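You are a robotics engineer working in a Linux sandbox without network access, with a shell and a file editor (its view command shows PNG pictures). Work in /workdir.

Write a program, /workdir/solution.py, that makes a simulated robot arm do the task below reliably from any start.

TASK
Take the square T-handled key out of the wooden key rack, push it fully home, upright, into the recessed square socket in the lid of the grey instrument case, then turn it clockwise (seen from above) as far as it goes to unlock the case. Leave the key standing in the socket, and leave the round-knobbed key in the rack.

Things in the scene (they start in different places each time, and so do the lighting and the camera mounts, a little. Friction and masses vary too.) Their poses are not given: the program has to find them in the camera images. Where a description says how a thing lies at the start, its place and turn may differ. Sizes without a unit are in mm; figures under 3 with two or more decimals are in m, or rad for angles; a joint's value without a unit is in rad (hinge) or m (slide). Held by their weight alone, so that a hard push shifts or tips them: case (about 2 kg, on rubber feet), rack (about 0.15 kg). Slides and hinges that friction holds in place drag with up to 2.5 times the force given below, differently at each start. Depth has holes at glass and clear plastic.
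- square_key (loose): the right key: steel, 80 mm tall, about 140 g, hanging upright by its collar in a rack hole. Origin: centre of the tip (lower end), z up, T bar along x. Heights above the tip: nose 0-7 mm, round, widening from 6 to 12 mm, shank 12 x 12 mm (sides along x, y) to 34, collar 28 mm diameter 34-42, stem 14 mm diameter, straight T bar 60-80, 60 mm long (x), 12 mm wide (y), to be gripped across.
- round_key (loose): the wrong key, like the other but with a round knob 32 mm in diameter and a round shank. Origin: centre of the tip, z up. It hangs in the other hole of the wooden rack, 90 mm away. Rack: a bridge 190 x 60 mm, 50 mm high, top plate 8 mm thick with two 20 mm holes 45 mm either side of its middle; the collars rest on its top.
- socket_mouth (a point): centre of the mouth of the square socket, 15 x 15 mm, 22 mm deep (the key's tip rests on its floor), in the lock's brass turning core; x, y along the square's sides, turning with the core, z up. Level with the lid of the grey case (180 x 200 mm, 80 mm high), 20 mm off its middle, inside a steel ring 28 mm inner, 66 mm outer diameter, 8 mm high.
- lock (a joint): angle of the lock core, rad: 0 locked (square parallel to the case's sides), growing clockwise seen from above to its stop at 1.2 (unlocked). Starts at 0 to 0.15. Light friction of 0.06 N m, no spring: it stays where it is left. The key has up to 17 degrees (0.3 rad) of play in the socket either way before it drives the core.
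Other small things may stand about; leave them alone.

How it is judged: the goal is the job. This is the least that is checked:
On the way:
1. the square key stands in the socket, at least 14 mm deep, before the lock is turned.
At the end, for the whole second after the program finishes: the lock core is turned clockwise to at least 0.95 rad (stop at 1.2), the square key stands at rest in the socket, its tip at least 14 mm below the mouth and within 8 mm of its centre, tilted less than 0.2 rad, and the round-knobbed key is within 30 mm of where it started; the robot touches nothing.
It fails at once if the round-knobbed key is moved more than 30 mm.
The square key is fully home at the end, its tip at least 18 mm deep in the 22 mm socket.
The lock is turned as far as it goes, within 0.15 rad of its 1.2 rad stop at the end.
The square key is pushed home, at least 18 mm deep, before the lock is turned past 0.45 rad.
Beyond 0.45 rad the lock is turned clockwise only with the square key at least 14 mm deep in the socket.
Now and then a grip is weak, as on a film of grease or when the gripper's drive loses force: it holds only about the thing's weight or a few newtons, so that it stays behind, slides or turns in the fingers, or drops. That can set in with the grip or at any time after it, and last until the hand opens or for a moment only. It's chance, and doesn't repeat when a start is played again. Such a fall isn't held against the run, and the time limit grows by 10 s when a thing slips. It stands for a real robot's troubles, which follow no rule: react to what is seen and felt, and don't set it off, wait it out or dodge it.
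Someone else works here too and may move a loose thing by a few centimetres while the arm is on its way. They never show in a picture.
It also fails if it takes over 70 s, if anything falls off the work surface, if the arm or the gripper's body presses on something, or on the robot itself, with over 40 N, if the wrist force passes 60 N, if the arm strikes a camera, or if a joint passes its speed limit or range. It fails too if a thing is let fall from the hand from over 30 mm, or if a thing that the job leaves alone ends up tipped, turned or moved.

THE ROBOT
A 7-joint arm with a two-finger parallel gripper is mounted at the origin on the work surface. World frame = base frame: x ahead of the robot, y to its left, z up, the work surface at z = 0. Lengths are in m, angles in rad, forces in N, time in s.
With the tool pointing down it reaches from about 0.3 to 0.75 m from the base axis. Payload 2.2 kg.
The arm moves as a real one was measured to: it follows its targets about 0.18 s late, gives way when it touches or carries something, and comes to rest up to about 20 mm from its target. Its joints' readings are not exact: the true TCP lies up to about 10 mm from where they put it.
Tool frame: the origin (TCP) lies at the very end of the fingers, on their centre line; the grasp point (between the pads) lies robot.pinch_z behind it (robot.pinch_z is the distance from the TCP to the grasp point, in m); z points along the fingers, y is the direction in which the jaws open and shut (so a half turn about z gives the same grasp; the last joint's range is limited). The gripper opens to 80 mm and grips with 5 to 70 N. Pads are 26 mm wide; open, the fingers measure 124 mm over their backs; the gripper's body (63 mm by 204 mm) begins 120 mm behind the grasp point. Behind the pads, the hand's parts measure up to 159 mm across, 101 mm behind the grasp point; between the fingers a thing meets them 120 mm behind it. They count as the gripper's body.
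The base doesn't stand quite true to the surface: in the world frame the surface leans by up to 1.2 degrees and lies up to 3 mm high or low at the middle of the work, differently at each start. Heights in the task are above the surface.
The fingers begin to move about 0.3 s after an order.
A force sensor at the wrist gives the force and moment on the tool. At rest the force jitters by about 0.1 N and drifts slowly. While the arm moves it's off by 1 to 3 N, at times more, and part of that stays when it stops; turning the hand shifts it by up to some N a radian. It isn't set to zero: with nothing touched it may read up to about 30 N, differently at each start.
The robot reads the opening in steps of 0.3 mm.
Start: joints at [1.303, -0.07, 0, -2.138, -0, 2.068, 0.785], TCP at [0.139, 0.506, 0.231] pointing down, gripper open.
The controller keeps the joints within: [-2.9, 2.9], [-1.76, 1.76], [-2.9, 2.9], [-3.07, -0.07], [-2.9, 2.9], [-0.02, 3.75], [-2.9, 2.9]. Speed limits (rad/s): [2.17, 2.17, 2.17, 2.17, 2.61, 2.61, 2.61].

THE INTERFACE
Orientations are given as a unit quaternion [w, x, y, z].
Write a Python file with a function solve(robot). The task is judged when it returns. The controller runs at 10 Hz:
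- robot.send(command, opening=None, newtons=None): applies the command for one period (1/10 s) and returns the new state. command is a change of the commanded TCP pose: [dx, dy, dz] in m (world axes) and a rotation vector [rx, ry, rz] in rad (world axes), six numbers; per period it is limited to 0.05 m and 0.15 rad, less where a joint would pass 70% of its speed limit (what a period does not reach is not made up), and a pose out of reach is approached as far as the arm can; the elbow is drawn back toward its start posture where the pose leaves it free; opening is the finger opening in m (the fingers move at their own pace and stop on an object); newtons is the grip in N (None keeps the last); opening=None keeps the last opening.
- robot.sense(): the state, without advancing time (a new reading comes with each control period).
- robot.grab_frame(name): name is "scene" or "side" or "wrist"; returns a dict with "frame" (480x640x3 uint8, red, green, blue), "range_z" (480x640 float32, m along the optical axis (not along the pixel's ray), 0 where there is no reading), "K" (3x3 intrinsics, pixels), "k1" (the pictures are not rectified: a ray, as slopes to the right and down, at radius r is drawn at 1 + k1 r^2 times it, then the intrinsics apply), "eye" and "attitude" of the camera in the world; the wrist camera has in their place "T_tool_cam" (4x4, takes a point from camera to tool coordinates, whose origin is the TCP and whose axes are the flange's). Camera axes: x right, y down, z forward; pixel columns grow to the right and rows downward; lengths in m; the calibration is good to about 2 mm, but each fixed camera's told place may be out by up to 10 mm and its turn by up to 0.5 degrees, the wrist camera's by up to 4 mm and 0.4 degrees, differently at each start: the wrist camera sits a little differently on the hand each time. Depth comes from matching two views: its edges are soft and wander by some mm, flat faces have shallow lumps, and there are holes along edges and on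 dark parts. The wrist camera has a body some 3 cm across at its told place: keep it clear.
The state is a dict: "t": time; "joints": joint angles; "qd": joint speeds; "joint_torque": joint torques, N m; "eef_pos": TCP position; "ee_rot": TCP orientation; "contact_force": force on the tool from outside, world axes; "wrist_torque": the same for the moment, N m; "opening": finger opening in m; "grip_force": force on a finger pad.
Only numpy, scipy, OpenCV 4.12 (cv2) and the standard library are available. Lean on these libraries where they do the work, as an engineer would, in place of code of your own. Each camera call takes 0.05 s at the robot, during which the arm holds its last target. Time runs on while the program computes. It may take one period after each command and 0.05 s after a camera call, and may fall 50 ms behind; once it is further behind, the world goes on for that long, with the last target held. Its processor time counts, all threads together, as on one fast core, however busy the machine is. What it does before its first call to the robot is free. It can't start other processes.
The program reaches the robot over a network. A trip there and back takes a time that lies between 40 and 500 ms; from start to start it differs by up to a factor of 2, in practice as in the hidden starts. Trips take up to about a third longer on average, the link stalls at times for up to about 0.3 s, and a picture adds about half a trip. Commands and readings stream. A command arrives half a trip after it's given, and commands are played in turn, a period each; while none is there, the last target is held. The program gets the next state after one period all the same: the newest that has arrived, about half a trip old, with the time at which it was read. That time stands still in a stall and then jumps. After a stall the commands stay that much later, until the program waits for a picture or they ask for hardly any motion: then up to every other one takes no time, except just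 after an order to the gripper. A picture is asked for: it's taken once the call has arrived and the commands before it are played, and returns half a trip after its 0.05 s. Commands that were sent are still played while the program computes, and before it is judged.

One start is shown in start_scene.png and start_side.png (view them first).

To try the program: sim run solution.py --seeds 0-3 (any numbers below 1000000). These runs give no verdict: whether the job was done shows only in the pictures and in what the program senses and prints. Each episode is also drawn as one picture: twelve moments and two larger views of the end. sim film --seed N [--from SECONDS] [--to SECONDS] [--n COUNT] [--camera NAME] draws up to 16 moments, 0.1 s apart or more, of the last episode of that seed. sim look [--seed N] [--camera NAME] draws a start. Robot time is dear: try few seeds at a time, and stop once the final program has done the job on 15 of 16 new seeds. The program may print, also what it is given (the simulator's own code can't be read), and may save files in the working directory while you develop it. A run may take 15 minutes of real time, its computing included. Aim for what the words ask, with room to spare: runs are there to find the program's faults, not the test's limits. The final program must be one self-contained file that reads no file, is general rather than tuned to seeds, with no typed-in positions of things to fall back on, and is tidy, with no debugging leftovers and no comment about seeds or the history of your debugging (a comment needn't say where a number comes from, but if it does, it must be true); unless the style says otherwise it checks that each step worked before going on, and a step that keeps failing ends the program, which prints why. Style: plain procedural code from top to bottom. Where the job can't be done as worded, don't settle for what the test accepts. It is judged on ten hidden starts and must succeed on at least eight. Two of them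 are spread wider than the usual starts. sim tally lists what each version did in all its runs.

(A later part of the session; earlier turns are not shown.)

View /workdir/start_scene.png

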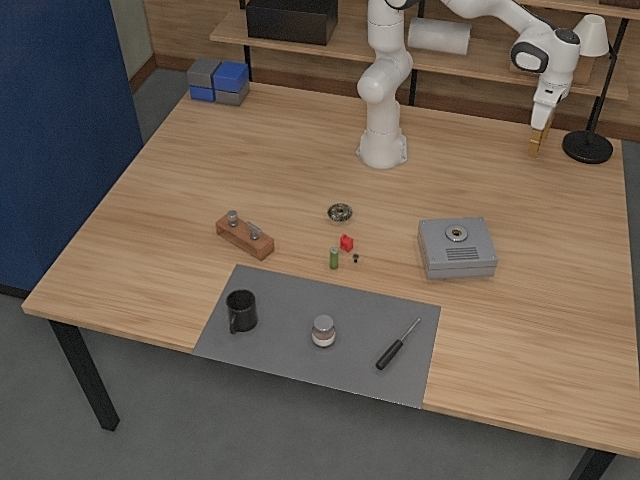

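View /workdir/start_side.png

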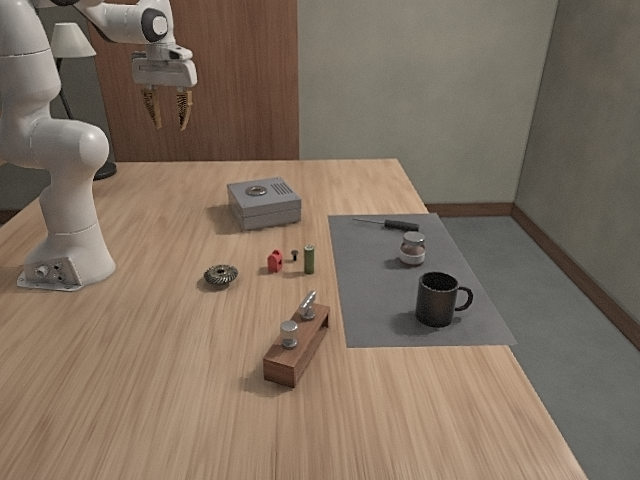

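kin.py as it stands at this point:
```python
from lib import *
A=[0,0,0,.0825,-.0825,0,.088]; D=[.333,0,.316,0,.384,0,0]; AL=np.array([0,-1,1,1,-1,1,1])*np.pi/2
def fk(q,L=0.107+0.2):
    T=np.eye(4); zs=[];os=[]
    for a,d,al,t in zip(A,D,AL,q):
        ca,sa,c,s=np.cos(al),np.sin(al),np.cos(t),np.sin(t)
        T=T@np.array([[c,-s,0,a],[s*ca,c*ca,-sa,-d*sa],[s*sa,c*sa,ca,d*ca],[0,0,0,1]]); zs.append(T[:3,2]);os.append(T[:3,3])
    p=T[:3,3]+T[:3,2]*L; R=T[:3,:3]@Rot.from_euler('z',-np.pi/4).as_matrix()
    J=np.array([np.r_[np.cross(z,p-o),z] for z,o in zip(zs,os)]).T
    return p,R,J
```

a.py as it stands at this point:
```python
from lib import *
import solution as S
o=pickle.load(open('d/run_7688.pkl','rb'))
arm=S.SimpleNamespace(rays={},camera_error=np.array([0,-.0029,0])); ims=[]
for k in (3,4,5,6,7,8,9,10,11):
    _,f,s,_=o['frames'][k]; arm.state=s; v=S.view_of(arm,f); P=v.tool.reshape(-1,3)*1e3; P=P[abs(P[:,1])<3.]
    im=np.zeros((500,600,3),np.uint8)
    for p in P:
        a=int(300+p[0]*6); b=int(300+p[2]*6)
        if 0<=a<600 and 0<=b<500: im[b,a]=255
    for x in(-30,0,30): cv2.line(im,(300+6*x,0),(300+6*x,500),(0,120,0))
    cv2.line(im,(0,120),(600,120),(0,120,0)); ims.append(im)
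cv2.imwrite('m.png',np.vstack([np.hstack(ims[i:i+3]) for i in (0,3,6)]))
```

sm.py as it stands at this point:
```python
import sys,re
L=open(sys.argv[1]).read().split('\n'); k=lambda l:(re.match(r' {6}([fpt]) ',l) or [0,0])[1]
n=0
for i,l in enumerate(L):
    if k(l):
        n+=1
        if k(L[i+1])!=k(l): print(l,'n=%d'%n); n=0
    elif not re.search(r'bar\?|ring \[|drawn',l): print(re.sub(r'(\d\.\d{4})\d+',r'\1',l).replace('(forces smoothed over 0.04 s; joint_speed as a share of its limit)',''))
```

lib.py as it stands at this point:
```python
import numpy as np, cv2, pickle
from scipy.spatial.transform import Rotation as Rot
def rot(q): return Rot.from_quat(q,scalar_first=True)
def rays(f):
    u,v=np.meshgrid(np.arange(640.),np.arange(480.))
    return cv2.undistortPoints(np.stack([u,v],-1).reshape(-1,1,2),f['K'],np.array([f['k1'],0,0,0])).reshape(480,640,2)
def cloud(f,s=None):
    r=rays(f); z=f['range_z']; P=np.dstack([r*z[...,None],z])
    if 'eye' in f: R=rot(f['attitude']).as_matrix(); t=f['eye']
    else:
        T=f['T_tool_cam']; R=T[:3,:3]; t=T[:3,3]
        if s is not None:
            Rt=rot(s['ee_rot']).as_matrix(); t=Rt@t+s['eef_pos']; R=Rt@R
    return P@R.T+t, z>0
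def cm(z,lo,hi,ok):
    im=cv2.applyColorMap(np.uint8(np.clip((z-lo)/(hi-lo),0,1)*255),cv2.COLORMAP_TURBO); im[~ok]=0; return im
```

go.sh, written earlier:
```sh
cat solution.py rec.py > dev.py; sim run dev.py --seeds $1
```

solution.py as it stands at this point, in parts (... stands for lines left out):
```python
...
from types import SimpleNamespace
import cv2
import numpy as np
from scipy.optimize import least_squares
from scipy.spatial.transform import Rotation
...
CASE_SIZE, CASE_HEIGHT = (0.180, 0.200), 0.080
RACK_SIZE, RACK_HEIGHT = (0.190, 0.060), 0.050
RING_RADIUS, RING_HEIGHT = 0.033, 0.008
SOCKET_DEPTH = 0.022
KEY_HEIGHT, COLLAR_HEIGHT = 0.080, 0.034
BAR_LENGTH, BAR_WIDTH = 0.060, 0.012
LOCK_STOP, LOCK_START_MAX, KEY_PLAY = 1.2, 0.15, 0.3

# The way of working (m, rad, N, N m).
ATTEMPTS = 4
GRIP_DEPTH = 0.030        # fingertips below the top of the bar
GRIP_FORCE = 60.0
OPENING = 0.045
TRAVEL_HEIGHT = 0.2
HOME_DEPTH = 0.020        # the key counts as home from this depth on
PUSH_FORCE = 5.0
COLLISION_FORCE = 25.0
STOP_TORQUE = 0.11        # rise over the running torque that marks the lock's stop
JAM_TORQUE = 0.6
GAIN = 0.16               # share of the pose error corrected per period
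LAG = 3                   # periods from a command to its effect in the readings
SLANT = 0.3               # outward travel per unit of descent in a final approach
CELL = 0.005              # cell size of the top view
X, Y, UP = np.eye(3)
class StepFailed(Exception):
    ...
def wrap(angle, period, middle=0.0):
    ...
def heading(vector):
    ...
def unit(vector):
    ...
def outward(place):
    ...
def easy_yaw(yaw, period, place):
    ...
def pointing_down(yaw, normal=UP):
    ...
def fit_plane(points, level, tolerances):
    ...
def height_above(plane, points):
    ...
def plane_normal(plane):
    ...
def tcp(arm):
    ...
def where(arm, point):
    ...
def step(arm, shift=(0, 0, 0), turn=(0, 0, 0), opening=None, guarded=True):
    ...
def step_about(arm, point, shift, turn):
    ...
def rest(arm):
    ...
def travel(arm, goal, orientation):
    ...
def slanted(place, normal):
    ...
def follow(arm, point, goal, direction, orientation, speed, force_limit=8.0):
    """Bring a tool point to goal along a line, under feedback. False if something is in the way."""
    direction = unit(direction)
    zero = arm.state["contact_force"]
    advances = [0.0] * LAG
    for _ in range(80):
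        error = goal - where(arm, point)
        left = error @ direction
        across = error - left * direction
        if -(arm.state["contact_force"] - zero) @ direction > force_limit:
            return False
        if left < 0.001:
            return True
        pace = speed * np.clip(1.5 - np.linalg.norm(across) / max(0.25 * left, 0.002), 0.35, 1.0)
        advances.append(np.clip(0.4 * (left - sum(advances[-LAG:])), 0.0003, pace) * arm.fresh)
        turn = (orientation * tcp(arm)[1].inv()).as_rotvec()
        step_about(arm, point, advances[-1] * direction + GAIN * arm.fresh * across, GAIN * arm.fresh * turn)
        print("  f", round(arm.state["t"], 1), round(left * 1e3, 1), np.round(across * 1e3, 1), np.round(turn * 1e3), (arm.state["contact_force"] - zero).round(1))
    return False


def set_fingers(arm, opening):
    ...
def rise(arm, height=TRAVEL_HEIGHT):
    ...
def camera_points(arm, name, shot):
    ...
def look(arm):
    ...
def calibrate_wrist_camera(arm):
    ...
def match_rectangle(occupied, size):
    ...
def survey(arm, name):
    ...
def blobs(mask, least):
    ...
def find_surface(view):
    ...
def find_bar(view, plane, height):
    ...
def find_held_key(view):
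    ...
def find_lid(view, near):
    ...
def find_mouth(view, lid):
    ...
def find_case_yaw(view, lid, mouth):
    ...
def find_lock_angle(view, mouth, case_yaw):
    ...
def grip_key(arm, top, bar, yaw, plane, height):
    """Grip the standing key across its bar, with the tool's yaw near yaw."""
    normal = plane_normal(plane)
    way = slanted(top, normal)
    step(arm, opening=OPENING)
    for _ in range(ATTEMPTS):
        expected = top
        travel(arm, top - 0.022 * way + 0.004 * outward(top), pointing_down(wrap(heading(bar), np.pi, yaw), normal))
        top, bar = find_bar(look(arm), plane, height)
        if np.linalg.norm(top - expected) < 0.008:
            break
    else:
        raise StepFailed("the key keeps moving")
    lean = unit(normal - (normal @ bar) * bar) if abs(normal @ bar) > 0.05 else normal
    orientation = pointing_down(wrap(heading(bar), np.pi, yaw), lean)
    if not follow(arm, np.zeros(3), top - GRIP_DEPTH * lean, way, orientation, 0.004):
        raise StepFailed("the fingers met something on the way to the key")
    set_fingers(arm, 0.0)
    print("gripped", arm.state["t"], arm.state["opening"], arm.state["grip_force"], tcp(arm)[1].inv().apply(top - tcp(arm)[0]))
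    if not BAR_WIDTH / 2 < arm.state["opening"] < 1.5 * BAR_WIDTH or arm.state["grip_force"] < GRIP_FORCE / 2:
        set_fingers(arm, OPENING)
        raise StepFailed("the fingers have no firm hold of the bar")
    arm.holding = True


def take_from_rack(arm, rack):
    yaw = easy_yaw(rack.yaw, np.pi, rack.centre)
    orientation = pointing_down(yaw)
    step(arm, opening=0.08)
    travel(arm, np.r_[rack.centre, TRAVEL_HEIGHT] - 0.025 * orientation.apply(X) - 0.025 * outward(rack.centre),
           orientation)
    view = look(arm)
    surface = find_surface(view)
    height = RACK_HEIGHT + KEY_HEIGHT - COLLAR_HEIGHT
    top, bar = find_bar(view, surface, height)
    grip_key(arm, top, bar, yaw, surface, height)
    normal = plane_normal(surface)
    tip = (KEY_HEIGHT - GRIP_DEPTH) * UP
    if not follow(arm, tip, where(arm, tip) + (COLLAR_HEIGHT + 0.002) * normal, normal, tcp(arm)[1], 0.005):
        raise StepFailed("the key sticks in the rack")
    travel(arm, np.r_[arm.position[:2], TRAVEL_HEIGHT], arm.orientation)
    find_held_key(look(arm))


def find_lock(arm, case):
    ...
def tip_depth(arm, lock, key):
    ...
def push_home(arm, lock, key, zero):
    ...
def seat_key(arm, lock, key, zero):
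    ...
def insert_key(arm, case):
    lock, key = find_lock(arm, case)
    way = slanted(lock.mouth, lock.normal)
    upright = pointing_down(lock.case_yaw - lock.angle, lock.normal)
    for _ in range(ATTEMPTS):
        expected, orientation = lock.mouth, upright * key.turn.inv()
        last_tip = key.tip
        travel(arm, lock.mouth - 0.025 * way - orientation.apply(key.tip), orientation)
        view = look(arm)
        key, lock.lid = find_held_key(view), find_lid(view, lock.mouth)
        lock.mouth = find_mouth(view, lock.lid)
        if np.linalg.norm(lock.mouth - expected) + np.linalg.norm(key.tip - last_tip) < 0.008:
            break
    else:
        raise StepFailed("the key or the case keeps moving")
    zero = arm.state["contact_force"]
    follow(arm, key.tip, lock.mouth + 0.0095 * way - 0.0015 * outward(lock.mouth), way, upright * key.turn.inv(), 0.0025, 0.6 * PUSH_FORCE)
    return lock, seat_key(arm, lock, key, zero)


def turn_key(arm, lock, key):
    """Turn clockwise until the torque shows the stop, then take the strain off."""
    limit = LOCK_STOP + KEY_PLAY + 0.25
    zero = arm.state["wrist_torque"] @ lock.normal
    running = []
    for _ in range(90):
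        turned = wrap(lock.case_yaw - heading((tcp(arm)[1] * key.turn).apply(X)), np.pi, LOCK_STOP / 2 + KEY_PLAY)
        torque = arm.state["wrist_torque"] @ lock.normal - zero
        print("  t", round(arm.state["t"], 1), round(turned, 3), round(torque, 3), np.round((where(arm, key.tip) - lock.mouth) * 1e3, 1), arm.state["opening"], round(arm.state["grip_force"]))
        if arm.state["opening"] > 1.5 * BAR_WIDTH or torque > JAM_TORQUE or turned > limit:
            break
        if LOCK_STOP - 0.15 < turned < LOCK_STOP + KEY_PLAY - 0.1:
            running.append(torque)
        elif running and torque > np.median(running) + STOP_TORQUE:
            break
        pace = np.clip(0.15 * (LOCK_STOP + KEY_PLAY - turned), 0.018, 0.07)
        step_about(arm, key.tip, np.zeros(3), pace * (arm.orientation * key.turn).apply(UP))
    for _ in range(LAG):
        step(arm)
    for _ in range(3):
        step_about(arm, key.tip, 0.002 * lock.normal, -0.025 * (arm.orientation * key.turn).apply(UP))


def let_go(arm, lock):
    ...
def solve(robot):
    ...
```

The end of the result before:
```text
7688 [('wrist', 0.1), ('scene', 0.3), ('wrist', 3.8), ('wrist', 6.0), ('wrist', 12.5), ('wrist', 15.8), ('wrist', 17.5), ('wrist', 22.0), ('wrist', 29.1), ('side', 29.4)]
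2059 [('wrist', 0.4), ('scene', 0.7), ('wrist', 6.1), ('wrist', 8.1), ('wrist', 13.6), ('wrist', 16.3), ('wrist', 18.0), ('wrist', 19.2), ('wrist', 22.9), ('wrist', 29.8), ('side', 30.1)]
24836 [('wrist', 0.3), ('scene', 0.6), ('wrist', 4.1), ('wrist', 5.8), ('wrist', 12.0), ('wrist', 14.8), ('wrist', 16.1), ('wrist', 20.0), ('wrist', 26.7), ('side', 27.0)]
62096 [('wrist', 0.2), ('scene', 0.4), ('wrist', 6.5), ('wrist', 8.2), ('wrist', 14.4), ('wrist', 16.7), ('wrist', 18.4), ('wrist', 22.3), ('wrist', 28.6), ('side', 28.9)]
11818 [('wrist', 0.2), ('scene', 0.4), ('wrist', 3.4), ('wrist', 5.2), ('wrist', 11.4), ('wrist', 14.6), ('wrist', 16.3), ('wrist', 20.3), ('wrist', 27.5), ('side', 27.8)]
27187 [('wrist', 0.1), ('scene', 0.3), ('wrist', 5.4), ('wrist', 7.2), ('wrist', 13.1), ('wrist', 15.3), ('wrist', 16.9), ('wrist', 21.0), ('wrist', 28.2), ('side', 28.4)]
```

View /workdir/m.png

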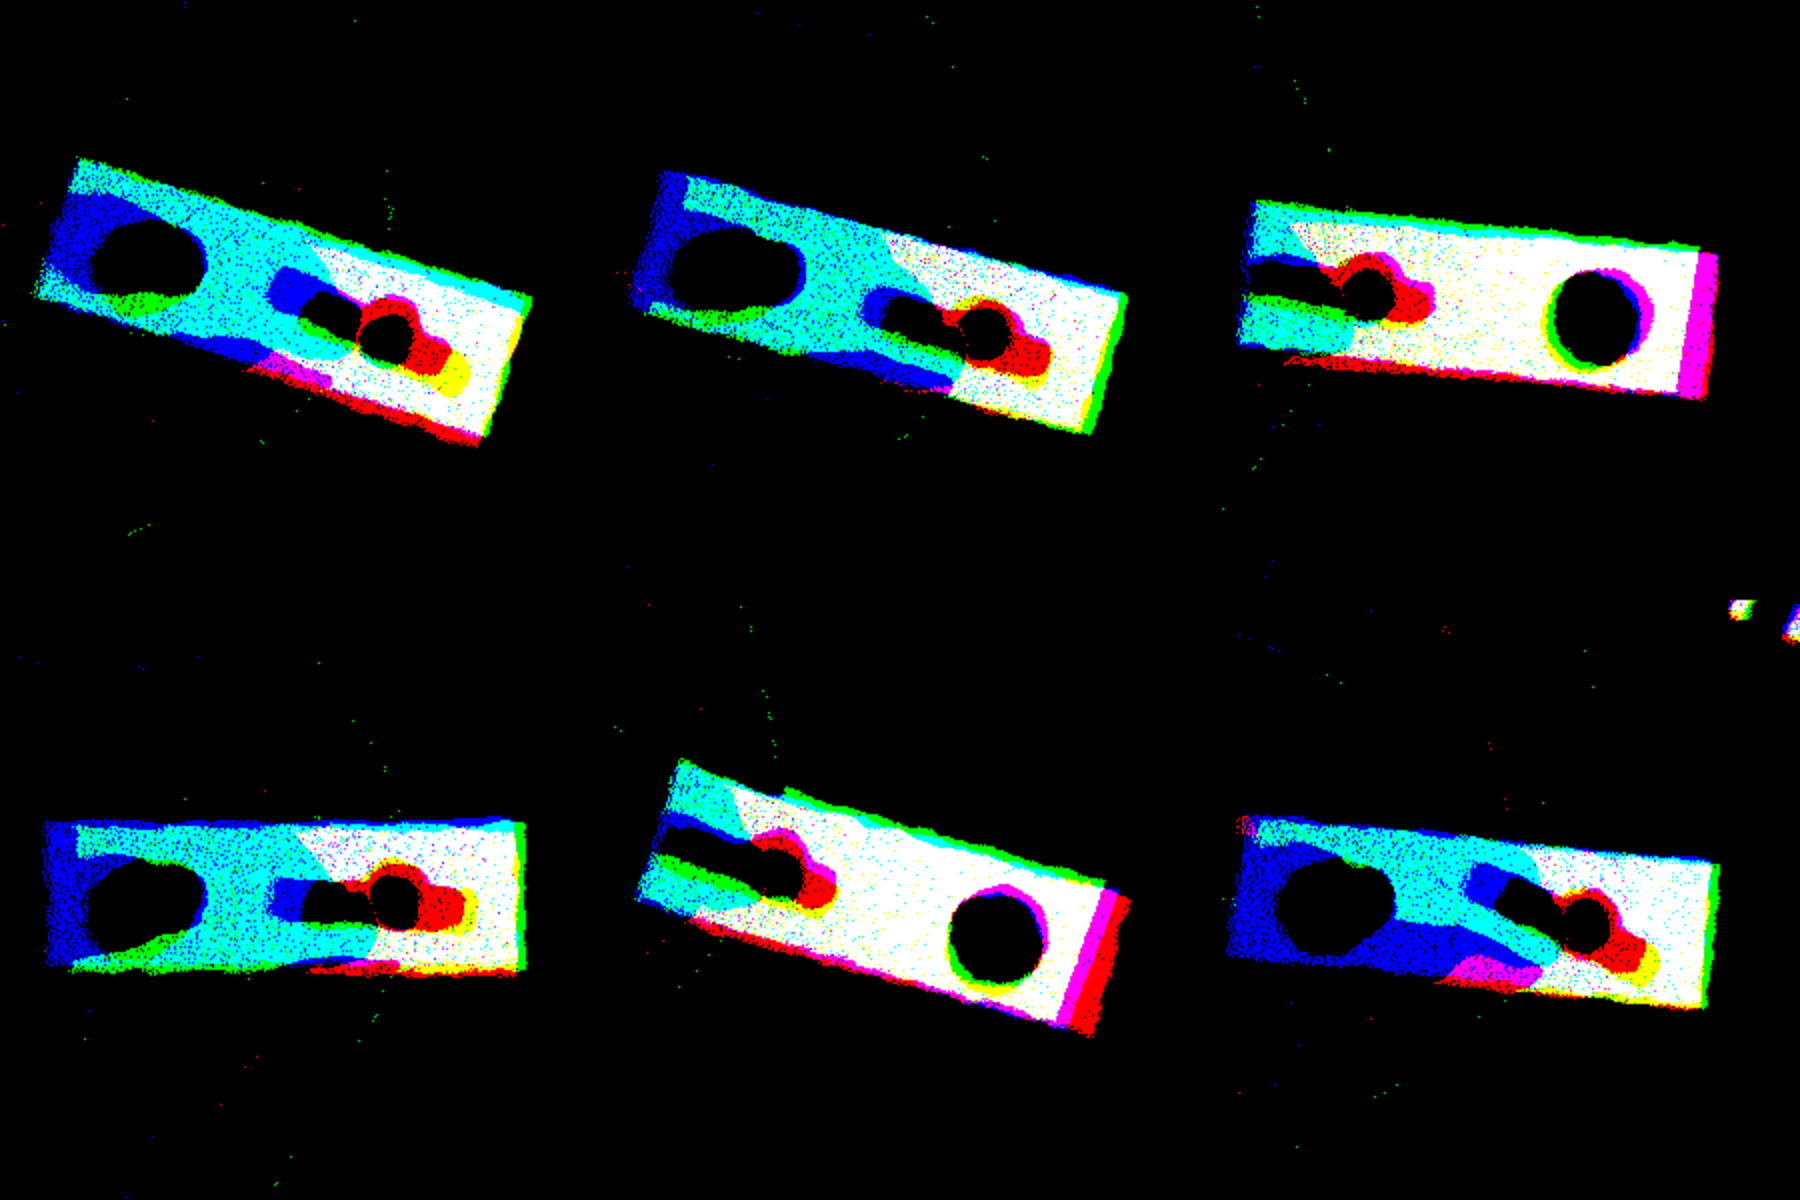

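```bash
cd /workdir; cat > a.py <<'E'
from kin import *
import sys
np.set_printoptions(precision=1,suppress=True,linewidth=200)
for t in sys.argv[1:]:
    log=pickle.load(open(f'd/run_{t}.pkl','rb'))['log']
    k0=next(i for i,l in enumerate(log) if l[3]['grip_force']>30); k0=next(i for i in range(k0,len(log)) if log[i][0][2]>.001)
    s=log[0][3]; cp=s['eef_pos'].copy(); cR=rot(s['ee_rot']); C=[]
    for c,_,_,s in log: cp=cp+c[:3]; cR=Rot.from_rotvec(c[3:])*cR; C.append((cp,cR))
    p0=log[k0][3]['eef_pos']; r=np.r_[p0[:2],0]/np.hypot(*p0[:2]); B=np.array([r,np.cross([0,0,1],r),[0,0,1]]); print(t,'r',np.hypot(*p0[:2]))
    R0=rot(log[k0][3]['ee_rot'])
    for k in range(k0-1,k0+24,3):
        s=log[k][3]; print(k-k0,'pos',B@(s['eef_pos']-p0)*1e3,B@(rot(s['ee_rot'])*R0.inv()).as_rotvec()*1e3,'trim',B@(C[k-3][0]-s['eef_pos'])*1e3,B@(C[k-3][1]*rot(s['ee_rot']).inv()).as_rotvec()*1e3,(s['joints']-log[k0][3]['joints'])[[1,3,5]]*1e3)
E
python3 a.py 7688 2059 24836 11818 1181
```

```text
7688 r 0.7090419184795155
-1 pos [-0. -0.  0.] [-0.1 -0.   0. ] trim [ 7.9 -3.2  0.9] [-11.6  -7.9 -15.9] [-0. -0.  0.]
2 pos [0.4 0.  0.4] [-0.1 -1.   0.2] trim [ 7.4 -3.2  0.5] [-11.7  -7.  -16.1] [-0.  1. -0.]
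5 pos [5.3 0.8 6.4] [  0.3 -10.1   1. ] trim [ 2.7 -3.7  9.5] [-12.    2.2 -16.9] [-0.1 15.1 -5. ]
8 pos [ 6.6  0.9 19.9] [ 0.4 -9.6  0.8] trim [ 0.6 -3.7 11. ] [-12.3   3.8 -16.9] [-12.5  30.9 -33.6]
11 pos [ 6.   0.3 29.1] [  0.1 -10.4   0.3] trim [-1.6 -3.4  9.4] [-12.2   9.3 -16.9] [-26.2  32.3 -47.9]
14 pos [ 4.   0.2 32.9] [-0.2 -5.6  0.1] trim [-2.5 -3.3 10.5] [-12.3   9.4 -16.8] [-33.   32.3 -59.5]
17 pos [ 2.6  0.4 34.9] [-0.2 -2.1 -0. ] trim [-3.5 -3.4 10.4] [-12.4  10.1 -16.8] [-36.8  32.3 -66.8]
20 pos [ 1.9  0.5 36.1] [-0.2 -0.4 -0.1] trim [-4.3 -3.3 10.4] [-12.4  10.5 -16.7] [-38.8  32.3 -70.4]
23 pos [-0.3  0.6 51.8] [-0.2  4.   0.3] trim [-2.6 -3.4  7.9] [-12.5   6.4 -17. ] [ -58.8   42.1 -104.6]
2059 r 0.6400143833098837
-1 pos [0. 0. 0.] [ 0. -0. -0.] trim [ 3.9 -3.8 -0.6] [-16.7 -12.8 -14.1] [ 0. -0. -0.]
2 pos [0.  0.  0.1] [-0.1 -0.1  0.1] trim [ 3.9 -3.8 -0.7] [-16.6 -12.7 -14.2] [-0.2  0.   0. ]
5 pos [1.5 0.3 3.6] [-0.4 -5.6  0.8] trim [ 2.3 -3.9 10.8] [-16.3  -7.2 -14.9] [-5.8  0.   0. ]
8 pos [ 2.5 -0.  18. ] [ -0.3 -12.    1.1] trim [ 1.1 -3.5 11.4] [-16.2  -0.6 -15.4] [-30.    1.7 -19.4]
11 pos [ 2.1  0.8 32.9] [  1.7 -11.    0.8] trim [ 0.2 -4.3  9.8] [-18.    3.  -15.5] [-52.5   9.7 -50.7]
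14 pos [ 0.9  1.2 36.5] [ 1.9 -6.2  0.5] trim [ 0.2 -4.5  9.5] [-18.3   3.7 -15.7] [-57.6  13.2 -64.1]
17 pos [ 0.8  1.1 47.7] [ 1.6 -0.4  1. ] trim [-0.1 -4.5 12.2] [-18.4  -0.3 -16.2] [-69.   29.  -96.9]
20 pos [ 1.7  1.6 95.6] [ 3.6 -1.2  1.6] trim [-0.9 -5.  10.3] [-20.4   0.5 -16.8] [-124.9   76.1 -199. ]
23 pos [  1.2   1.7 127.1] [ 5.  -6.1  1.6] trim [-0.4 -5.1  6.2] [-21.8   5.4 -16.8] [-161.   106.3 -260.5]
24836 r 0.5454533563840821
-1 pos [-0. -0.  0.] [-0.5  0.   0.2] trim [ 7.6 -0.1 -0.1] [ -1.6  -5.3 -17.7] [ 0.  -0.1  0. ]
2 pos [0.2 0.1 0.2] [ 0.9 -0.4 -0.3] trim [ 7.3 -0.2 -0.3] [ -2.9  -4.8 -17.1] [-0.   0.5 -0. ]
5 pos [3.8 1.  4. ] [ 2.2 -3.7  0.6] trim [ 3.4 -0.8 10.9] [ -4.4  -1.5 -18. ] [-1.  10.7 -7.8]
8 pos [ 4.4  1.6 17.7] [ 4.9 -1.5  0.1] trim [ 1.6 -1.2 12.2] [ -8.   -2.5 -17.4] [-24.7  21.3 -44.1]
11 pos [ 3.9  2.3 31.5] [ 7.7 -5.7 -0.8] trim [-0.4 -2.2 10.5] [-12.4   3.  -16.7] [-53.8  22.4 -70.1]
14 pos [ 2.9  3.8 36.7] [ 9.2 -5.4 -1.4] trim [-1.8 -4.1  9.6] [-17.    3.8 -15.8] [-65.5  22.4 -82. ]
17 pos [ 1.   3.5 40.5] [ 8.8 -0.5 -1.5] trim [-1.4 -4.4 10.1] [-19.3   0.8 -15.4] [-74.2  23.6 -96.7]
20 pos [ 1.1  4.1 76.9] [10.7  2.4 -0.5] trim [-1.5 -5.  12.8] [-21.3  -2.1 -16.3] [-130.9   57.2 -189.8]
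23 pos [  1.1   4.5 121. ] [13.3 -4.4 -0.2] trim [-1.5 -5.4  7.8] [-23.8   4.8 -16.6] [-195.3   98.5 -288.6]
11818 r 0.5853110393025778
-1 pos [-0.  0.  0.] [-0.5  0.   0.2] trim [ 7.8 -0.1 -0.1] [ 3.7 -6.2  3.3] [ 0. -0. -0.]
2 pos [0.2 0.1 0.1] [ 0.9 -0.4 -0.3] trim [ 7.6 -0.2 -0.3] [ 2.3 -5.8  3.8] [ 0.   0.4 -0. ]
5 pos [4.2 0.3 3.8] [ 2.  -6.6 -0.3] trim [ 3.3 -0.3 11.1] [0.9 0.4 4. ] [-0.4  9.6 -3.2]
8 pos [ 5.1  0.3 16.3] [ 4.1 -4.8 -1.2] trim [ 1.5 -0.3 13.6] [-2.1 -0.2  4.9] [-18.7  20.8 -34.6]
11 pos [ 4.6  1.4 30. ] [ 6.7 -7.9 -0.3] trim [-0.6 -1.4 11.2] [-6.1  5.8  4.4] [-44.6  22.8 -59.3]
14 pos [ 3.4  3.7 35.5] [ 8.3 -6.6  3.1] trim [-2.  -3.8 10.6] [-10.3   7.1   1.8] [-56.   22.8 -71.9]
17 pos [ 1.8  3.2 36.8] [ 8.3 -2.4  2.7] trim [-2.7 -4.3 10.3] [-14.1   6.8   1.6] [-59.5  22.8 -79.5]
20 pos [ 0.7  3.4 60.5] [9.3 2.5 4.6] trim [-1.7 -4.5 12.7] [-15.1   1.8  -0.3] [ -94.5   43.  -139.6]
23 pos [  1.1   3.8 107.7] [11.9 -1.7  6.4] trim [-2.1 -5.   8.9] [-17.7   6.   -2.1] [-157.3   87.6 -242.9]
1181 r 0.6360992304782539
-1 pos [0. 0. 0.] [ 0.  -0.1 -0.1] trim [ 4.2 -4.  -0.6] [-16.5 -16.2 -13.9] [-0.  0. -0.]
2 pos [0.  0.  0.1] [-0.2 -0.1  0.1] trim [ 4.2 -4.1 -0.7] [-16.3 -16.2 -14.1] [-0.2 -0.   0. ]
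5 pos [1.4 0.3 3.5] [-0.3 -5.4  0.8] trim [ 2.7 -4.  10.9] [-16.  -10.9 -14.8] [-5.7  0.   0. ]
8 pos [ 2.8  1.3 18.6] [  1.1 -12.5   1.2] trim [ 1.1 -4.5 10.8] [-17.3  -3.6 -15.4] [-30.2   3.5 -20.8]
11 pos [ 1.8  1.4 32.5] [ 1.8 -9.7  0.8] trim [ 0.8 -4.5  9.9] [-18.1  -1.7 -15.5] [-51.4  11.4 -52.5]
14 pos [ 0.2  1.1 34.7] [ 1.3 -3.9  0.4] trim [ 1.1 -4.5 10.7] [-18.3  -1.9 -15.5] [-54.9  13.9 -64.3]
17 pos [-0.5  1.  35.2] [ 0.6 -0.3  0.2] trim [ 1.  -4.5 11.1] [-18.5  -1.7 -15.6] [-54.9  16.4 -70.3]
20 pos [-0.3  1.  36.7] [0.2 1.3 0.2] trim [ 0.8 -4.5 10.5] [-18.6  -2.2 -15.7] [-55.5  20.3 -76.4]
23 pos [ 0.4  1.2 61.7] [0.6 5.2 0.4] trim [ 0.1 -4.8 11.2] [-19.   -6.1 -15.9] [ -83.3   48.7 -136.4]
```

```bash
cd /workdir; cat > ed.py <<'E'
s=open('solution.py').read()
def rep(a,b):
    global s
    assert s.count(a)==1,(a,s.count(a)); s=s.replace(a,b)
rep("OPENING = 0.045","OPENING = 0.06")
rep("top - 0.022 * way + 0.004 * outward(top)","top - 0.022 * way - 0.004 * outward(top)")
rep("lock.mouth + 0.0095 * way - 0.0015 * outward(lock.mouth), way","lock.mouth + 0.0095 * way - 0.002 * outward(lock.mouth), way")
rep('''        if left < 0.001:
            return True
''','''        lingered += left < 0.0015
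        if lingered > 6 or (lingered and np.linalg.norm(across) < 0.002):
            return True
''')
rep("    advances = [0.0] * LAG\n","    advances, lingered = [0.0] * LAG, 0\n")
rep("0.0003, pace) * arm.fresh)","0.0005, pace) * arm.fresh * (not lingered))")
rep('''    tip = (KEY_HEIGHT - GRIP_DEPTH) * UP
''','''    tip = (KEY_HEIGHT - GRIP_DEPTH) * UP
    position, orientation = tcp(arm)
    step(arm, position - 0.003 * outward(position) + 0.006 * normal - arm.position,
         (orientation * arm.orientation.inv()).as_rotvec())
''')
rep("(COLLAR_HEIGHT + 0.002) * normal, normal, tcp(arm)[1], 0.005)","COLLAR_HEIGHT * normal, normal, orientation, 0.005)")
rep('''        if LOCK_STOP - 0.15 < turned < LOCK_STOP + KEY_PLAY - 0.1:
            running.append(torque)
        elif running and torque > np.median(running) + STOP_TORQUE:
            break
''','''        if turned < LOCK_STOP + KEY_PLAY - 0.05:
            running += [(turned, torque)] * (turned > 0.8)
        elif len(running) > 4 and torque > np.polyval(np.polyfit(*np.transpose(running), 1), turned) + STOP_TORQUE:
            break
''')
rep("[(turned, torque)] * (turned > 0.8)","[(turned, torque)] * bool(turned > 0.8)")
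rep("STOP_TORQUE = 0.11","STOP_TORQUE = 0.08")
open('solution.py','w').write(s)
E
python3 ed.py; sh go.sh 9-18 > o.txt; python3 sm.py o.txt
```

```text
seed 9: ran (30.07 s, 0.92 s of it while the program computed)
  peaks : {'wrist_N': 12.58, 'joint_speed': 0.34}; upsets: ['case was moved 22 mm at 15.6 s']
  printed:
    tag 27248
      f 8.3 1.9 [-0.3 -0.1 -0.1] [ 1. -1.  1.] [ 0.1 -0.1  0.2] n=19
    gripped 9.3667 0.0097 59.9949 [-0.0009  0.0002  -0.0294]
      f 11.3 -0.7 [ 1.7 -1.3  0. ] [-5. -0. -1.] [ 0.4  0.1 -2.1] n=18
    held 1207 -0.0079 -0.0298 0.0288
    lock angle 0.0804
    held 1178 -0.0104 -0.0298 0.0288
    held 1244 -0.0071 -0.0297 0.0289
    held 1198 -0.0114 -0.0298 0.0290
      f 20.4 -2.5 [ 2.2 -0.5  0.7] [-0. -2. -0.] [ 0.1  0.4 -0.2] n=29
      p 21.4 [  1.   -1.1 -22.4] [-2.4  1.2  5.2] 0.0 n=11
    held 1220 -0.0090 -0.0297 0.0288
    depth 0.0221
      t 25.4 1.638 0.217 [ -0.5  -1.1 -22.6] 0.00999 60 n=35
    RESULT depth 22.5 off 1.4 turned 1.653 case turn 0.009
seed 10: ran (29.84 s, 1.07 s of it while the program computed)
  peaks : {'wrist_N': 11.72, 'joint_speed': 0.37}
  printed:
    tag 17821
      f 9.5 0.5 [ 1.7 -1.2  0.6] [ 0.  1. -0.] [-0.1  0.3 -0.2] n=25
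    gripped 10.6417 0.0099 60.0000 [ 0.0001 -0.0004 -0.0303]
      f 12.4 0.2 [ 0.8 -2.5  0. ] [-5.  2. -6.] [ 0.8 -0.9 -2.3] n=17
    held 1855 -0.0039 -0.0308 0.0305
    lock angle 0.0939
    held 1892 -0.0056 -0.0308 0.0306
    held 1852 -0.0029 -0.0308 0.0304
      f 20.2 1.8 [-0.3  0.2 -0.1] [ 1. -0.  1.] [ 0.1 -0.1  0.1] n=21
      p 21.2 [  1.5   0.3 -22.3] [-2.  -0.3  5. ] 0.0 n=11
    held 1869 -0.0060 -0.0309 0.0305
    depth 0.0223
      t 25.2 1.663 -0.289 [ -0.4   2.2 -22. ] 0.00999 60 n=36
    RESULT depth 22.6 off 1.6 turned 1.635 case turn -0.009
seed 11: ran (30.74 s, 1.18 s of it while the program computed)
  peaks : {'wrist_N': 13.97, 'joint_speed': 0.35}
  printed:
    tag 41047
      f 9.6 1.1 [ 1.8 -1.   0.7] [1. 2. 0.] [ 0.1 -0.2 -0.1] n=23
    gripped 10.675 0.0099 59.9970 [ 0.0001 -0.0005 -0.0308]
      f 12.6 -0.4 [ 0.9 -2.2  0.1] [-5.  2. -5.] [ 1.  -0.6 -2.8] n=18
    held 1670 -0.0060 -0.0312 0.0304
    lock angle 0.0794
    held 1731 -0.0072 -0.0311 0.0302
    held 1692 -0.0059 -0.0312 0.0301
      f 21.0 1.9 [-0.  -0.2 -0. ] [ 0. -1.  1.] [-0.3  0.1  0.2] n=21
      p 22.1 [  1.2   1.  -22.4] [-2.9 -1.4  5.5] 0.0 n=12
    held 1709 -0.0096 -0.0312 0.0303
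    depth 0.0223
      t 26.0 1.626 0.105 [ -2.2   3.9 -22.5] 0.00999 60 n=34
    RESULT depth 22.6 off 1.9 turned 1.623 case turn 0.000
seed 12: ran (28.57 s, 1.17 s of it while the program computed)
  peaks : {'wrist_N': 13.53, 'joint_speed': 0.35}
  printed:
    tag 21943
      f 8.5 1.1 [2.  0.2 0.7] [-0.  1. -0.] [-0.1  0.1 -0. ] n=24
    gripped 9.5583 0.0097 59.9931 [-0.0005 -0.0002 -0.0309 ]
      f 11.5 -0.3 [ 2.  -0.9  0.1] [-4. -0. -7.] [ 0.9  0.1 -3.3] n=18
    held 1530 -0.0044 -0.0313 0.0296
    lock angle 0.1171
    held 1455 -0.0046 -0.0314 0.0296
    held 1459 -0.0047 -0.0314 0.0297
      f 18.9 1.9 [-0.1  0.  -0. ] [ 0. -2.  4.] [-0.   0.1  0.2] n=22
      p 20.0 [  1.6  -1.5 -22.3] [-2.8  1.9  5.7] 0.0 n=12
    held 1442 -0.0098 -0.0314 0.0294
    depth 0.0221
      t 23.9 1.635 0.467 [ -0.2  -0.3 -22.6] 0.00999 60 n=34
    RESULT depth 22.6 off 1.7 turned 1.632 case turn 0.009
seed 13: ran (29.57 s, 1.12 s of it while the program computed)
  peaks : {'wrist_N': 15.24, 'joint_speed': 0.28}; upsets: ['case was moved 32 mm at 13.3 s']
  printed:
    tag 13569
      f 7.7 0.6 [3.1 0.6 0.9] [-2. -0. 10.] [ 0.2  0.2 -0.1] n=25
    gripped 8.8333 0.0097 59.9977 [-0.0001  0.0017 -0.0300]
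      f 10.7 -0.9 [ 2.2 -0.9  0. ] [-6. -2. -1.] [ 0.4  0.4 -2. ] n=18
    held 1315 -0.0201 -0.0304 0.0286
    lock angle -0.0027
    held 1361 -0.0158 -0.0304 0.0290
    held 1312 -0.0169 -0.0304 0.0287
      f 19.7 2.0 [-0.3 -0.1 -0.1] [-1. -1.  0.] [-0.9  0.2  0.8] n=28
      p 20.7 [  0.7   0.1 -22.2] [-3.6  1.8  6.4] 0.0 n=11
    held 1347 -0.0211 -0.0304 0.0285
    depth 0.0219
      t 24.3 1.62 0.606 [  0.1   1.9 -22.6] 0.00999 60 n=31
    RESULT depth 22.5 off 2.0 turned 1.661 case turn 0.000
seed 14: ran (28.98 s, 1.11 s of it while the program computed)
  peaks : {'wrist_N': 11.81, 'joint_speed': 0.37}
  printed:
    tag 33941
      f 8.2 0.1 [1.9 0.8 0.6] [-2.  1. -7.] [-0.1  0.7  0.2] n=25
    gripped 9.3 0.0099 59.9966 [-9.3296e-05 -8.3827e-04 -3.0692e-02]
      f 11.2 -0.5 [ 2.5 -1.3  0.1] [-7. -2. -2.] [ 0.9  0.2 -3.4] n=18
    held 1650 -0.0113 -0.0312 0.0304
    lock angle 0.0656
    held 1636 -0.0072 -0.0311 0.0304
    held 1646 -0.0092 -0.0311 0.0304
      f 19.1 2.4 [-0.1  0.3 -0.1] [ 1. -1.  1.] [ 0.  -0.1 -0.4] n=21
      p 20.3 [  1.6  -1.5 -21.9] [-2.3  1.   5.1] 0.0 n=13
    held 1720 -0.0100 -0.0311 0.0305
    depth 0.0221
      t 24.2 1.63 0.259 [  0.9   0.8 -21.9] 0.00999 60 n=34
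    RESULT depth 22.3 off 0.6 turned 1.624 case turn 0.000
seed 15: ran (31.75 s, 0.97 s of it while the program computed)
  peaks : {'wrist_N': 4.23, 'joint_speed': 0.32}
  printed:
    tag 11753
      f 9.3 0.9 [ 1.1 -1.7  0.6] [-3.  2.  3.] [ 0.2  0.2 -0.5] n=20
    gripped 10.4417 0.0097 59.9983 [-6.4071e-05 -7.3507e-04 -3.0395e-02]
      f 12.3 -1.9 [ 1.4 -2.5  0. ] [-4.  2. -9.] [ 0.7 -0.6 -2.4] n=18
    held 1780 -0.0047 -0.0308 0.0298
    lock angle -0.0050
    held 1756 -0.0068 -0.0309 0.0298
    held 1772 -0.0066 -0.0309 0.0299
      f 20.8 1.7 [-0.1 -0.1 -0.1] [ 0. -1.  1.] [-0.  -0.1  0.1] n=21
      p 22.4 [  2.7   3.1 -25.7] [-2.1 -0.3  5.2] 0.0 n=17
    held 1649 -0.0103 -0.0376 0.0291
    depth 0.0225
      t 26.7 1.686 0.148 [  4.8  -0.4 -24.3] 0.00999 38 n=38
    RESULT depth 22.8 off 3.8 turned 1.645 case turn 0.000
seed 16: ran (29.97 s, 1.11 s of it while the program computed)
  peaks : {'wrist_N': 10.71, 'joint_speed': 0.54}; upsets: ['case was moved 20 mm at 14.5 s']
  printed:
    tag 30259
      f 8.3 -0.2 [2.1 0.  0.6] [-4. -1.  2.] [-0.3  0.2  0. ] n=27
    gripped 9.4083 0.0097 59.9951 [-0.0003 -0.0006 -0.0306]
      f 11.3 -0.1 [ 1.9 -1.2  0.1] [-6. -4. -1.] [ 1.2  0.4 -3.1] n=18
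    held 1796 -0.0054 -0.0309 0.0305
    lock angle 0.0052
    held 1814 -0.0073 -0.0309 0.0306
    held 1769 -0.0068 -0.0309 0.0305
      f 20.0 1.7 [ 0.1  0.2 -0. ] [ 0. -2. -2.] [0.4 0.4 0. ] n=21
      p 21.2 [  1.7  -1.1 -22.4] [-2.5  0.9  5.4] 0.0 n=13
    held 1779 -0.0078 -0.0309 0.0305
    depth 0.0223
      t 25.2 1.627 0.04 [  1.9   1.9 -22.4] 0.00972 60 n=35
    RESULT depth 22.5 off 0.4 turned 1.629 case turn 0.000
seed 17: ran (30.88 s, 1.18 s of it while the program computed)
  peaks : {'wrist_N': 9.13, 'joint_speed': 0.42}
  printed:
    tag 68578
      f 10.3 1.7 [ 0.7 -0.3  0.2] [ 1. -1.  1.] [ 0.1  0.2 -0.2] n=20
    gripped 11.3583 0.0097 59.9957 [ 0.0003 -0.0007 -0.0298]
      f 13.3 -1.2 [ 1.4 -2.2  0. ] [-3.  1. -8.] [ 0.6 -0.4 -2.1] n=18
    held 1308 -0.0124 -0.0303 0.0301
    lock angle 0.0754
    held 1291 -0.0124 -0.0302 0.0302
    held 1327 -0.0104 -0.0302 0.0300
      f 21.1 2.1 [1.9 0.8 0.7] [1. 0. 1.] [ 0.2 -0.7  0. ] n=19
      p 22.1 [  1.1  -0.2 -22.2] [-2.  -0.1  7.2] 0.0 n=11
    held 1286 -0.0140 -0.0303 0.0300
    depth 0.0221
      t 26.1 1.645 0.347 [  2.1  -1.4 -21.8] 0.00972 60 n=35
    RESULT depth 22.5 off 2.0 turned 1.638 case turn 0.000
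seed 18: ran (29.31 s, 0.96 s of it while the program computed)
  peaks : {'wrist_N': 10.85, 'joint_speed': 0.47}; upsets: ['case was moved 35 mm at 15.0 s']
  printed:
    tag 29258
      f 8.3 0.1 [1.8 1.1 0.7] [-1.  1. -3.] [-0.3  0.2  0. ] n=26
    gripped 9.4083 0.0097 59.9987 [ 0.0001 -0.0003 -0.0303 ]
      f 11.1 1.2 [ 2.1 -0.4  0.1] [-3. -3. -1.] [ 0.8  0.1 -2.2] n=16
    held 1517 -0.0069 -0.0304 0.0309
    lock angle 0.0859
    held 1553 -0.0046 -0.0304 0.0307
    held 1579 -0.0056 -0.0304 0.0307
      f 19.9 1.7 [-0.2  0.  -0.1] [-0. -1.  1.] [-0.1 -0.1  0.1] n=22
      p 20.9 [  1.9  -0.9 -22.7] [-2.3  1.3  6. ] 0.0 n=11
    held 1536 -0.0104 -0.0304 0.0304
    depth 0.0225
      t 24.6 1.611 -0.145 [  3.1   2.2 -22.7] 0.00972 60 n=33
    RESULT depth 22.8 off 0.8 turned 1.613 case turn 0.000
10 run
```

```bash
cd /workdir; python3 -c "
from lib import *
for t in ('11753','7688','2059','17821'):
    log=pickle.load(open(f'd/run_{t}.pkl','rb'))['log']; print(t)
    last=None;o=[]
    for c,op,n,s in log:
        v=(round(s['opening']*1e3,1),round(s['grip_force']/2)*2)
        if v!=last and v[0]<20: o.append('%.1f:%s/%d'%(s['t'],*v))
        last=v
    print(' '.join(o))
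"; awk "/^seed 9:/{f=1;next} /^seed /{f=0} f" o.txt | grep -vE '^ +t |bar' | tail -46;  awk "/^seed 15:/{f=1;next} /^seed /{f=0} f" o.txt | grep -E '^ +[pt] '; sim tally
```

```bash
cd /workdir; ls -t pics | head -12
```

```text
11753
10.2:15.9/0 10.3:9.7/60 11.5:9.7/40 11.6:9.7/38 22.6:10.0/38 27.0:10.3/38 27.5:10.0/38 27.8:15.7/0
7688
9.1:16.7/0 9.2:10.0/60 9.3:10.0/34 9.4:10.0/32 21.7:10.3/32 22.5:9.2/60 27.0:10.3/30 27.1:17.8/0
2059
10.7:11.1/20 10.8:10.0/60 12.7:9.7/34 12.8:9.7/44 12.9:8.9/60 27.6:10.8/16 27.7:18.9/0
17821
10.4:11.1/22 10.5:10.0/60 26.2:11.3/14 26.3:19.2/0
    held 1198 -0.011440019831491318 -0.02982932234294453 0.02902721508221196
    ring [ 0.50082549 -0.21080207  0.0318078 ] 349
      f 17.6 28.1 [-4.1 -2.9 -0.7] [-13.  -9.   6.] [ 0.1 -0.1 -0.2]
      f 17.7 28.2 [-4.3 -3.2 -0.7] [-13.  -9.   5.] [ 0.3 -0.3 -0.1]
      f 17.8 28.1 [-4.2 -3.2 -0.7] [-13.  -9.   5.] [ 0.1 -0.1 -0.1]
      f 17.9 27.7 [-3.3 -3.4 -0.4] [-14. -10.   5.] [-0.1  0.  -0.5]
      f 18.0 26.9 [-1.9 -3.3 -0. ] [-14. -12.   5.] [ 0.4  0.  -0.2]
      f 18.1 25.5 [-0.9 -2.9  0.2] [-12. -11.   5.] [ 0.1 -0.1 -0.6]
      f 18.2 23.9 [-0.  -2.4  0.3] [-10.  -9.   5.] [-0.6  0.5 -0.2]
      f 18.3 22.3 [ 0.6 -2.   0.5] [-8. -7.  4.] [ 0.3  0.5 -0.1]
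      f 18.4 20.6 [ 1.2 -1.6  0.6] [-6. -5.  3.] [-0.   0.  -0.1]
      f 18.5 19.1 [ 1.7 -1.4  0.7] [-4. -2.  2.] [-0.1 -0.  -0.4]
      f 18.6 17.8 [ 2.  -1.3  0.7] [-2.  0.  2.] [ 0.3  0.3 -0. ]
      f 18.7 16.6 [ 2.3 -1.2  0.8] [-1.  2.  1.] [ 0.4 -0.2 -0.1]
      f 18.8 15.3 [ 2.5 -1.2  0.8] [-0.  4.  1.] [-0.1 -0.3  0.1]
      f 18.9 13.6 [ 2.4 -1.1  0.8] [0. 4. 1.] [ 0.2  0.5 -0.2]
      f 19.0 11.4 [ 2.4 -1.1  0.8] [1. 5. 0.] [-0.2  0.1 -0.2]
      f 19.1 9.1 [ 2.7 -1.1  0.9] [1. 4. 0.] [ 0.1 -0.2 -0.3]
      f 19.2 7.0 [ 3.  -1.3  1. ] [1. 3. 0.] [-0.  -0.3  0.2]
      f 19.3 5.3 [ 3.1 -1.4  1. ] [ 1.  3. -0.] [ 0.3 -0.1  0.1]
      f 19.4 4.2 [ 2.9 -1.6  1. ] [ 1.  4. -1.] [ 0.3 -0.   1. ]
      f 19.5 3.6 [ 2.8 -1.7  1. ] [ 1.  4. -1.] [0.  0.1 1.3]
      f 19.6 3.5 [ 2.8 -1.7  1. ] [ 1.  4. -1.] [0.  0.1 1.3]
      f 19.7 3.5 [ 2.8 -1.7  1. ] [ 1.  4. -1.] [-0.2  0.3  1.4]
      f 19.8 3.4 [ 2.8 -1.7  1. ] [ 1.  4. -1.] [-0.5  0.6  1.8]
      f 19.9 3.3 [ 2.7 -1.6  1. ] [ 1.  4. -1.] [ 0.1 -0.1 -0. ]
      f 20.0 2.4 [ 2.6 -1.5  0.9] [ 1.  4. -0.] [-0.3  0.3 -0.2]
      f 20.1 0.8 [ 2.9 -1.4  1. ] [ 0.  1. -0.] [-0.1 -0.  -0.8]
      f 20.2 -0.8 [ 3.1 -1.1  1. ] [-0. -1. -0.] [ 0.3  0.  -0.4]
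      f 20.3 -1.9 [ 2.8 -0.8  0.9] [-0. -2. -0.] [ 0.1  0.1 -0.4]
      f 20.4 -2.5 [ 2.2 -0.5  0.7] [-0. -2. -0.] [ 0.1  0.4 -0.2]
      p 20.4 [  0.1  -0.8 -12.4] [ 0.1  0.4 -0.2] 0.0
      p 20.5 [  0.8  -1.  -12.1] [ 0.  -0.  -0.3] 0.0
      p 20.6 [  0.8  -1.  -12.2] [-0.5  0.1  0.1] 0.0
      p 20.7 [  0.7  -1.  -12.6] [-0.  -0.2 -0.1] 0.0
      p 20.8 [  0.8  -1.  -13.7] [-0.3  0.3 -0.1] 0.0
      p 20.9 [  0.8  -1.1 -15.5] [-0.2  0.3  0.1] 0.0
      p 21.0 [  0.8  -1.1 -17.5] [-0.3 -0.4 -0.1] 0.0
      p 21.1 [  0.8  -1.1 -19.5] [-0.6  0.3  0.4] 0.0
      p 21.2 [  0.8  -1.  -21.3] [-0.6  0.4  0.1] 0.0
      p 21.3 [  1.   -1.1 -22.4] [-2.8  1.3  4.3] 0.0
      p 21.4 [  1.   -1.1 -22.4] [-2.4  1.2  5.2] 0.0
    held 1220 -0.009054595137608529 -0.02979624073755978 0.02881588087263415
    depth 0.02212196164127836
    ring [ 0.49902555 -0.21298344  0.03205139] 438
    RESULT depth 22.5 off 1.4 turned 1.653 case turn 0.009
      p 20.8 [ 0.8  0.3 -8.6] [-0.  -0.1  0.1] 0.0
      p 20.9 [ 0.9  0.3 -9. ] [-0.  -0.   0.2] 0.0
      p 20.9 [ 1.1  0.4 -9.2] [-0.1 -0.3  0.4] 0.0
      p 21.1 [ 1.4  0.5 -9.7] [0.2 0.  0.3] 0.0
      p 21.1 [  1.6   0.7 -10.9] [-0.7 -0.5 -0.2] 0.0
      p 21.2 [  1.7   0.9 -12.4] [-0.2  0.   0.3] 0.0
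      p 21.3 [  1.8   1.1 -14.4] [-1.  -0.1  0.6] 0.0
      p 21.4 [  1.9   1.3 -16.5] [-0.5  0.3  0.4] 0.0
      p 21.6 [  1.9   1.5 -18.4] [-0.2  0.1  0.8] 0.0
      p 21.6 [  2.    1.7 -20.2] [-0.6  0.2  0.7] 0.0
      p 21.8 [  2.1   1.9 -21.9] [-1.3 -0.2  0.7] 0.0
      p 21.9 [  2.5   2.3 -23. ] [-1.7  0.1  4.1] 0.0
      p 21.9 [  2.5   2.3 -23. ] [-2.1 -0.1  3.8] 0.0
      p 22.1 [  2.6   2.4 -23.1] [-2.3 -0.3  4.7] 0.0
      p 22.1 [  2.7   2.6 -23.5] [-2.5 -0.5  4.4] 0.0
      p 22.2 [  2.7   2.8 -24.4] [-2.4 -0.6  4.7] 0.0
      p 22.4 [  2.7   3.1 -25.7] [-2.1 -0.3  5.2] 0.0
      t 23.0 0.002 0.0 [  2.5   2.7 -22.8] 0.00999 38
      t 23.1 0.002 0.005 [  2.5   2.7 -22.8] 0.00999 38
      t 23.2 0.003 0.031 [  2.5   2.7 -22.8] 0.00999 38
      t 23.3 0.031 0.055 [  2.6   2.9 -22.8] 0.00999 38
      t 23.4 0.084 0.073 [  2.5   2.8 -22.9] 0.00999 38
      t 23.5 0.147 0.068 [  2.2   2.7 -23.1] 0.00999 38
      t 23.6 0.214 0.05 [  2.1   2.7 -23.3] 0.00999 38
      t 23.7 0.283 0.045 [  2.    2.8 -23.5] 0.00999 38
      t 23.8 0.347 0.037 [  2.    2.8 -23.7] 0.00999 38
      t 23.9 0.422 0.111 [  2.1   2.9 -23.8] 0.00999 38
      t 24.0 0.49 0.147 [  2.4   2.9 -23.9] 0.00999 38
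      t 24.1 0.558 0.141 [  2.5   2.8 -23.9] 0.00999 38
      t 24.2 0.628 0.137 [  2.7   2.7 -23.9] 0.00999 38
      t 24.3 0.698 0.14 [  2.9   2.6 -23.9] 0.00999 38
      t 24.4 0.768 0.138 [  3.    2.4 -23.9] 0.00999 38
      t 24.5 0.838 0.123 [  3.2   2.3 -23.9] 0.00999 38
      t 24.6 0.908 0.124 [  3.3   2.1 -23.9] 0.00999 38
      t 24.7 0.978 0.121 [  3.5   1.9 -24. ] 0.00999 38
      t 24.8 1.048 0.118 [  3.6   1.8 -24. ] 0.00999 38
      t 24.9 1.118 0.118 [  3.8   1.6 -24. ] 0.00999 38
      t 25.0 1.188 0.108 [  3.9   1.3 -24. ] 0.00999 38
      t 25.1 1.256 0.102 [  4.    1.1 -24. ] 0.00999 38
      t 25.2 1.32 0.098 [  4.2   0.9 -24.1] 0.00999 38
      t 25.3 1.376 0.085 [  4.3   0.7 -24.1] 0.00999 38
      t 25.4 1.422 0.081 [  4.4   0.5 -24.1] 0.00999 38
      t 25.5 1.458 0.077 [  4.4   0.4 -24.1] 0.00999 38
      t 25.6 1.485 0.076 [  4.5   0.3 -24.1] 0.00999 38
      t 25.7 1.507 0.091 [  4.5   0.2 -24.2] 0.00999 38
      t 25.8 1.527 0.079 [  4.6   0.2 -24.2] 0.00999 38
      t 25.9 1.545 0.085 [  4.6   0.1 -24.2] 0.00999 38
      t 26.0 1.563 0.078 [  4.6   0.  -24.2] 0.00999 38
      t 26.1 1.581 0.084 [  4.7  -0.  -24.2] 0.00999 38
      t 26.2 1.599 0.081 [  4.7  -0.1 -24.2] 0.00999 38
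      t 26.3 1.616 0.077 [  4.7  -0.2 -24.2] 0.00999 38
      t 26.4 1.635 0.081 [  4.8  -0.3 -24.3] 0.00999 38
      t 26.5 1.653 0.095 [  4.8  -0.3 -24.3] 0.00999 38
      t 26.6 1.67 0.119 [  4.8  -0.3 -24.3] 0.00999 38
      t 26.7 1.686 0.148 [  4.8  -0.4 -24.3] 0.00999 38
version 1, ex1.py: 4 runs, on seeds 0-3; peak wrist force 0 N, highest fall 0 mm, largest shift of a thing to be left alone 0 mm
version 2, ex2.py: 2 runs, on seeds 0-1; peak wrist force 1 N, highest fall 0 mm, largest shift of a thing to be left alone 0 mm
version 3, dev.py: 2 runs, on seeds 0-1; peak wrist force 10 N, highest fall 0 mm, largest shift of a thing to be left alone 3 mm
version 4, dev.py: 4 runs, on seeds 0-3; peak wrist force 9 N, highest fall 0 mm, largest shift of a thing to be left alone 0 mm
version 5, dev.py: 8 runs, on seeds 1-8; peak wrist force 16 N, highest fall 0 mm, largest shift of a thing to be left alone 5 mm
version 6, dev.py: 10 runs, on seeds 9-18; peak wrist force 15 N, highest fall 0 mm, largest shift of a thing to be left alone 1 mm
The program as it stands hasn't run.
```

```text
film_30_18.png
film_30_17.png
film_30_16.png
film_30_15.png
film_30_14.png
film_30_13.png
film_30_12.png
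film_30_11.png
film_30_10.png
film_30_9.png
film_20_8.png
film_20_7.png
```

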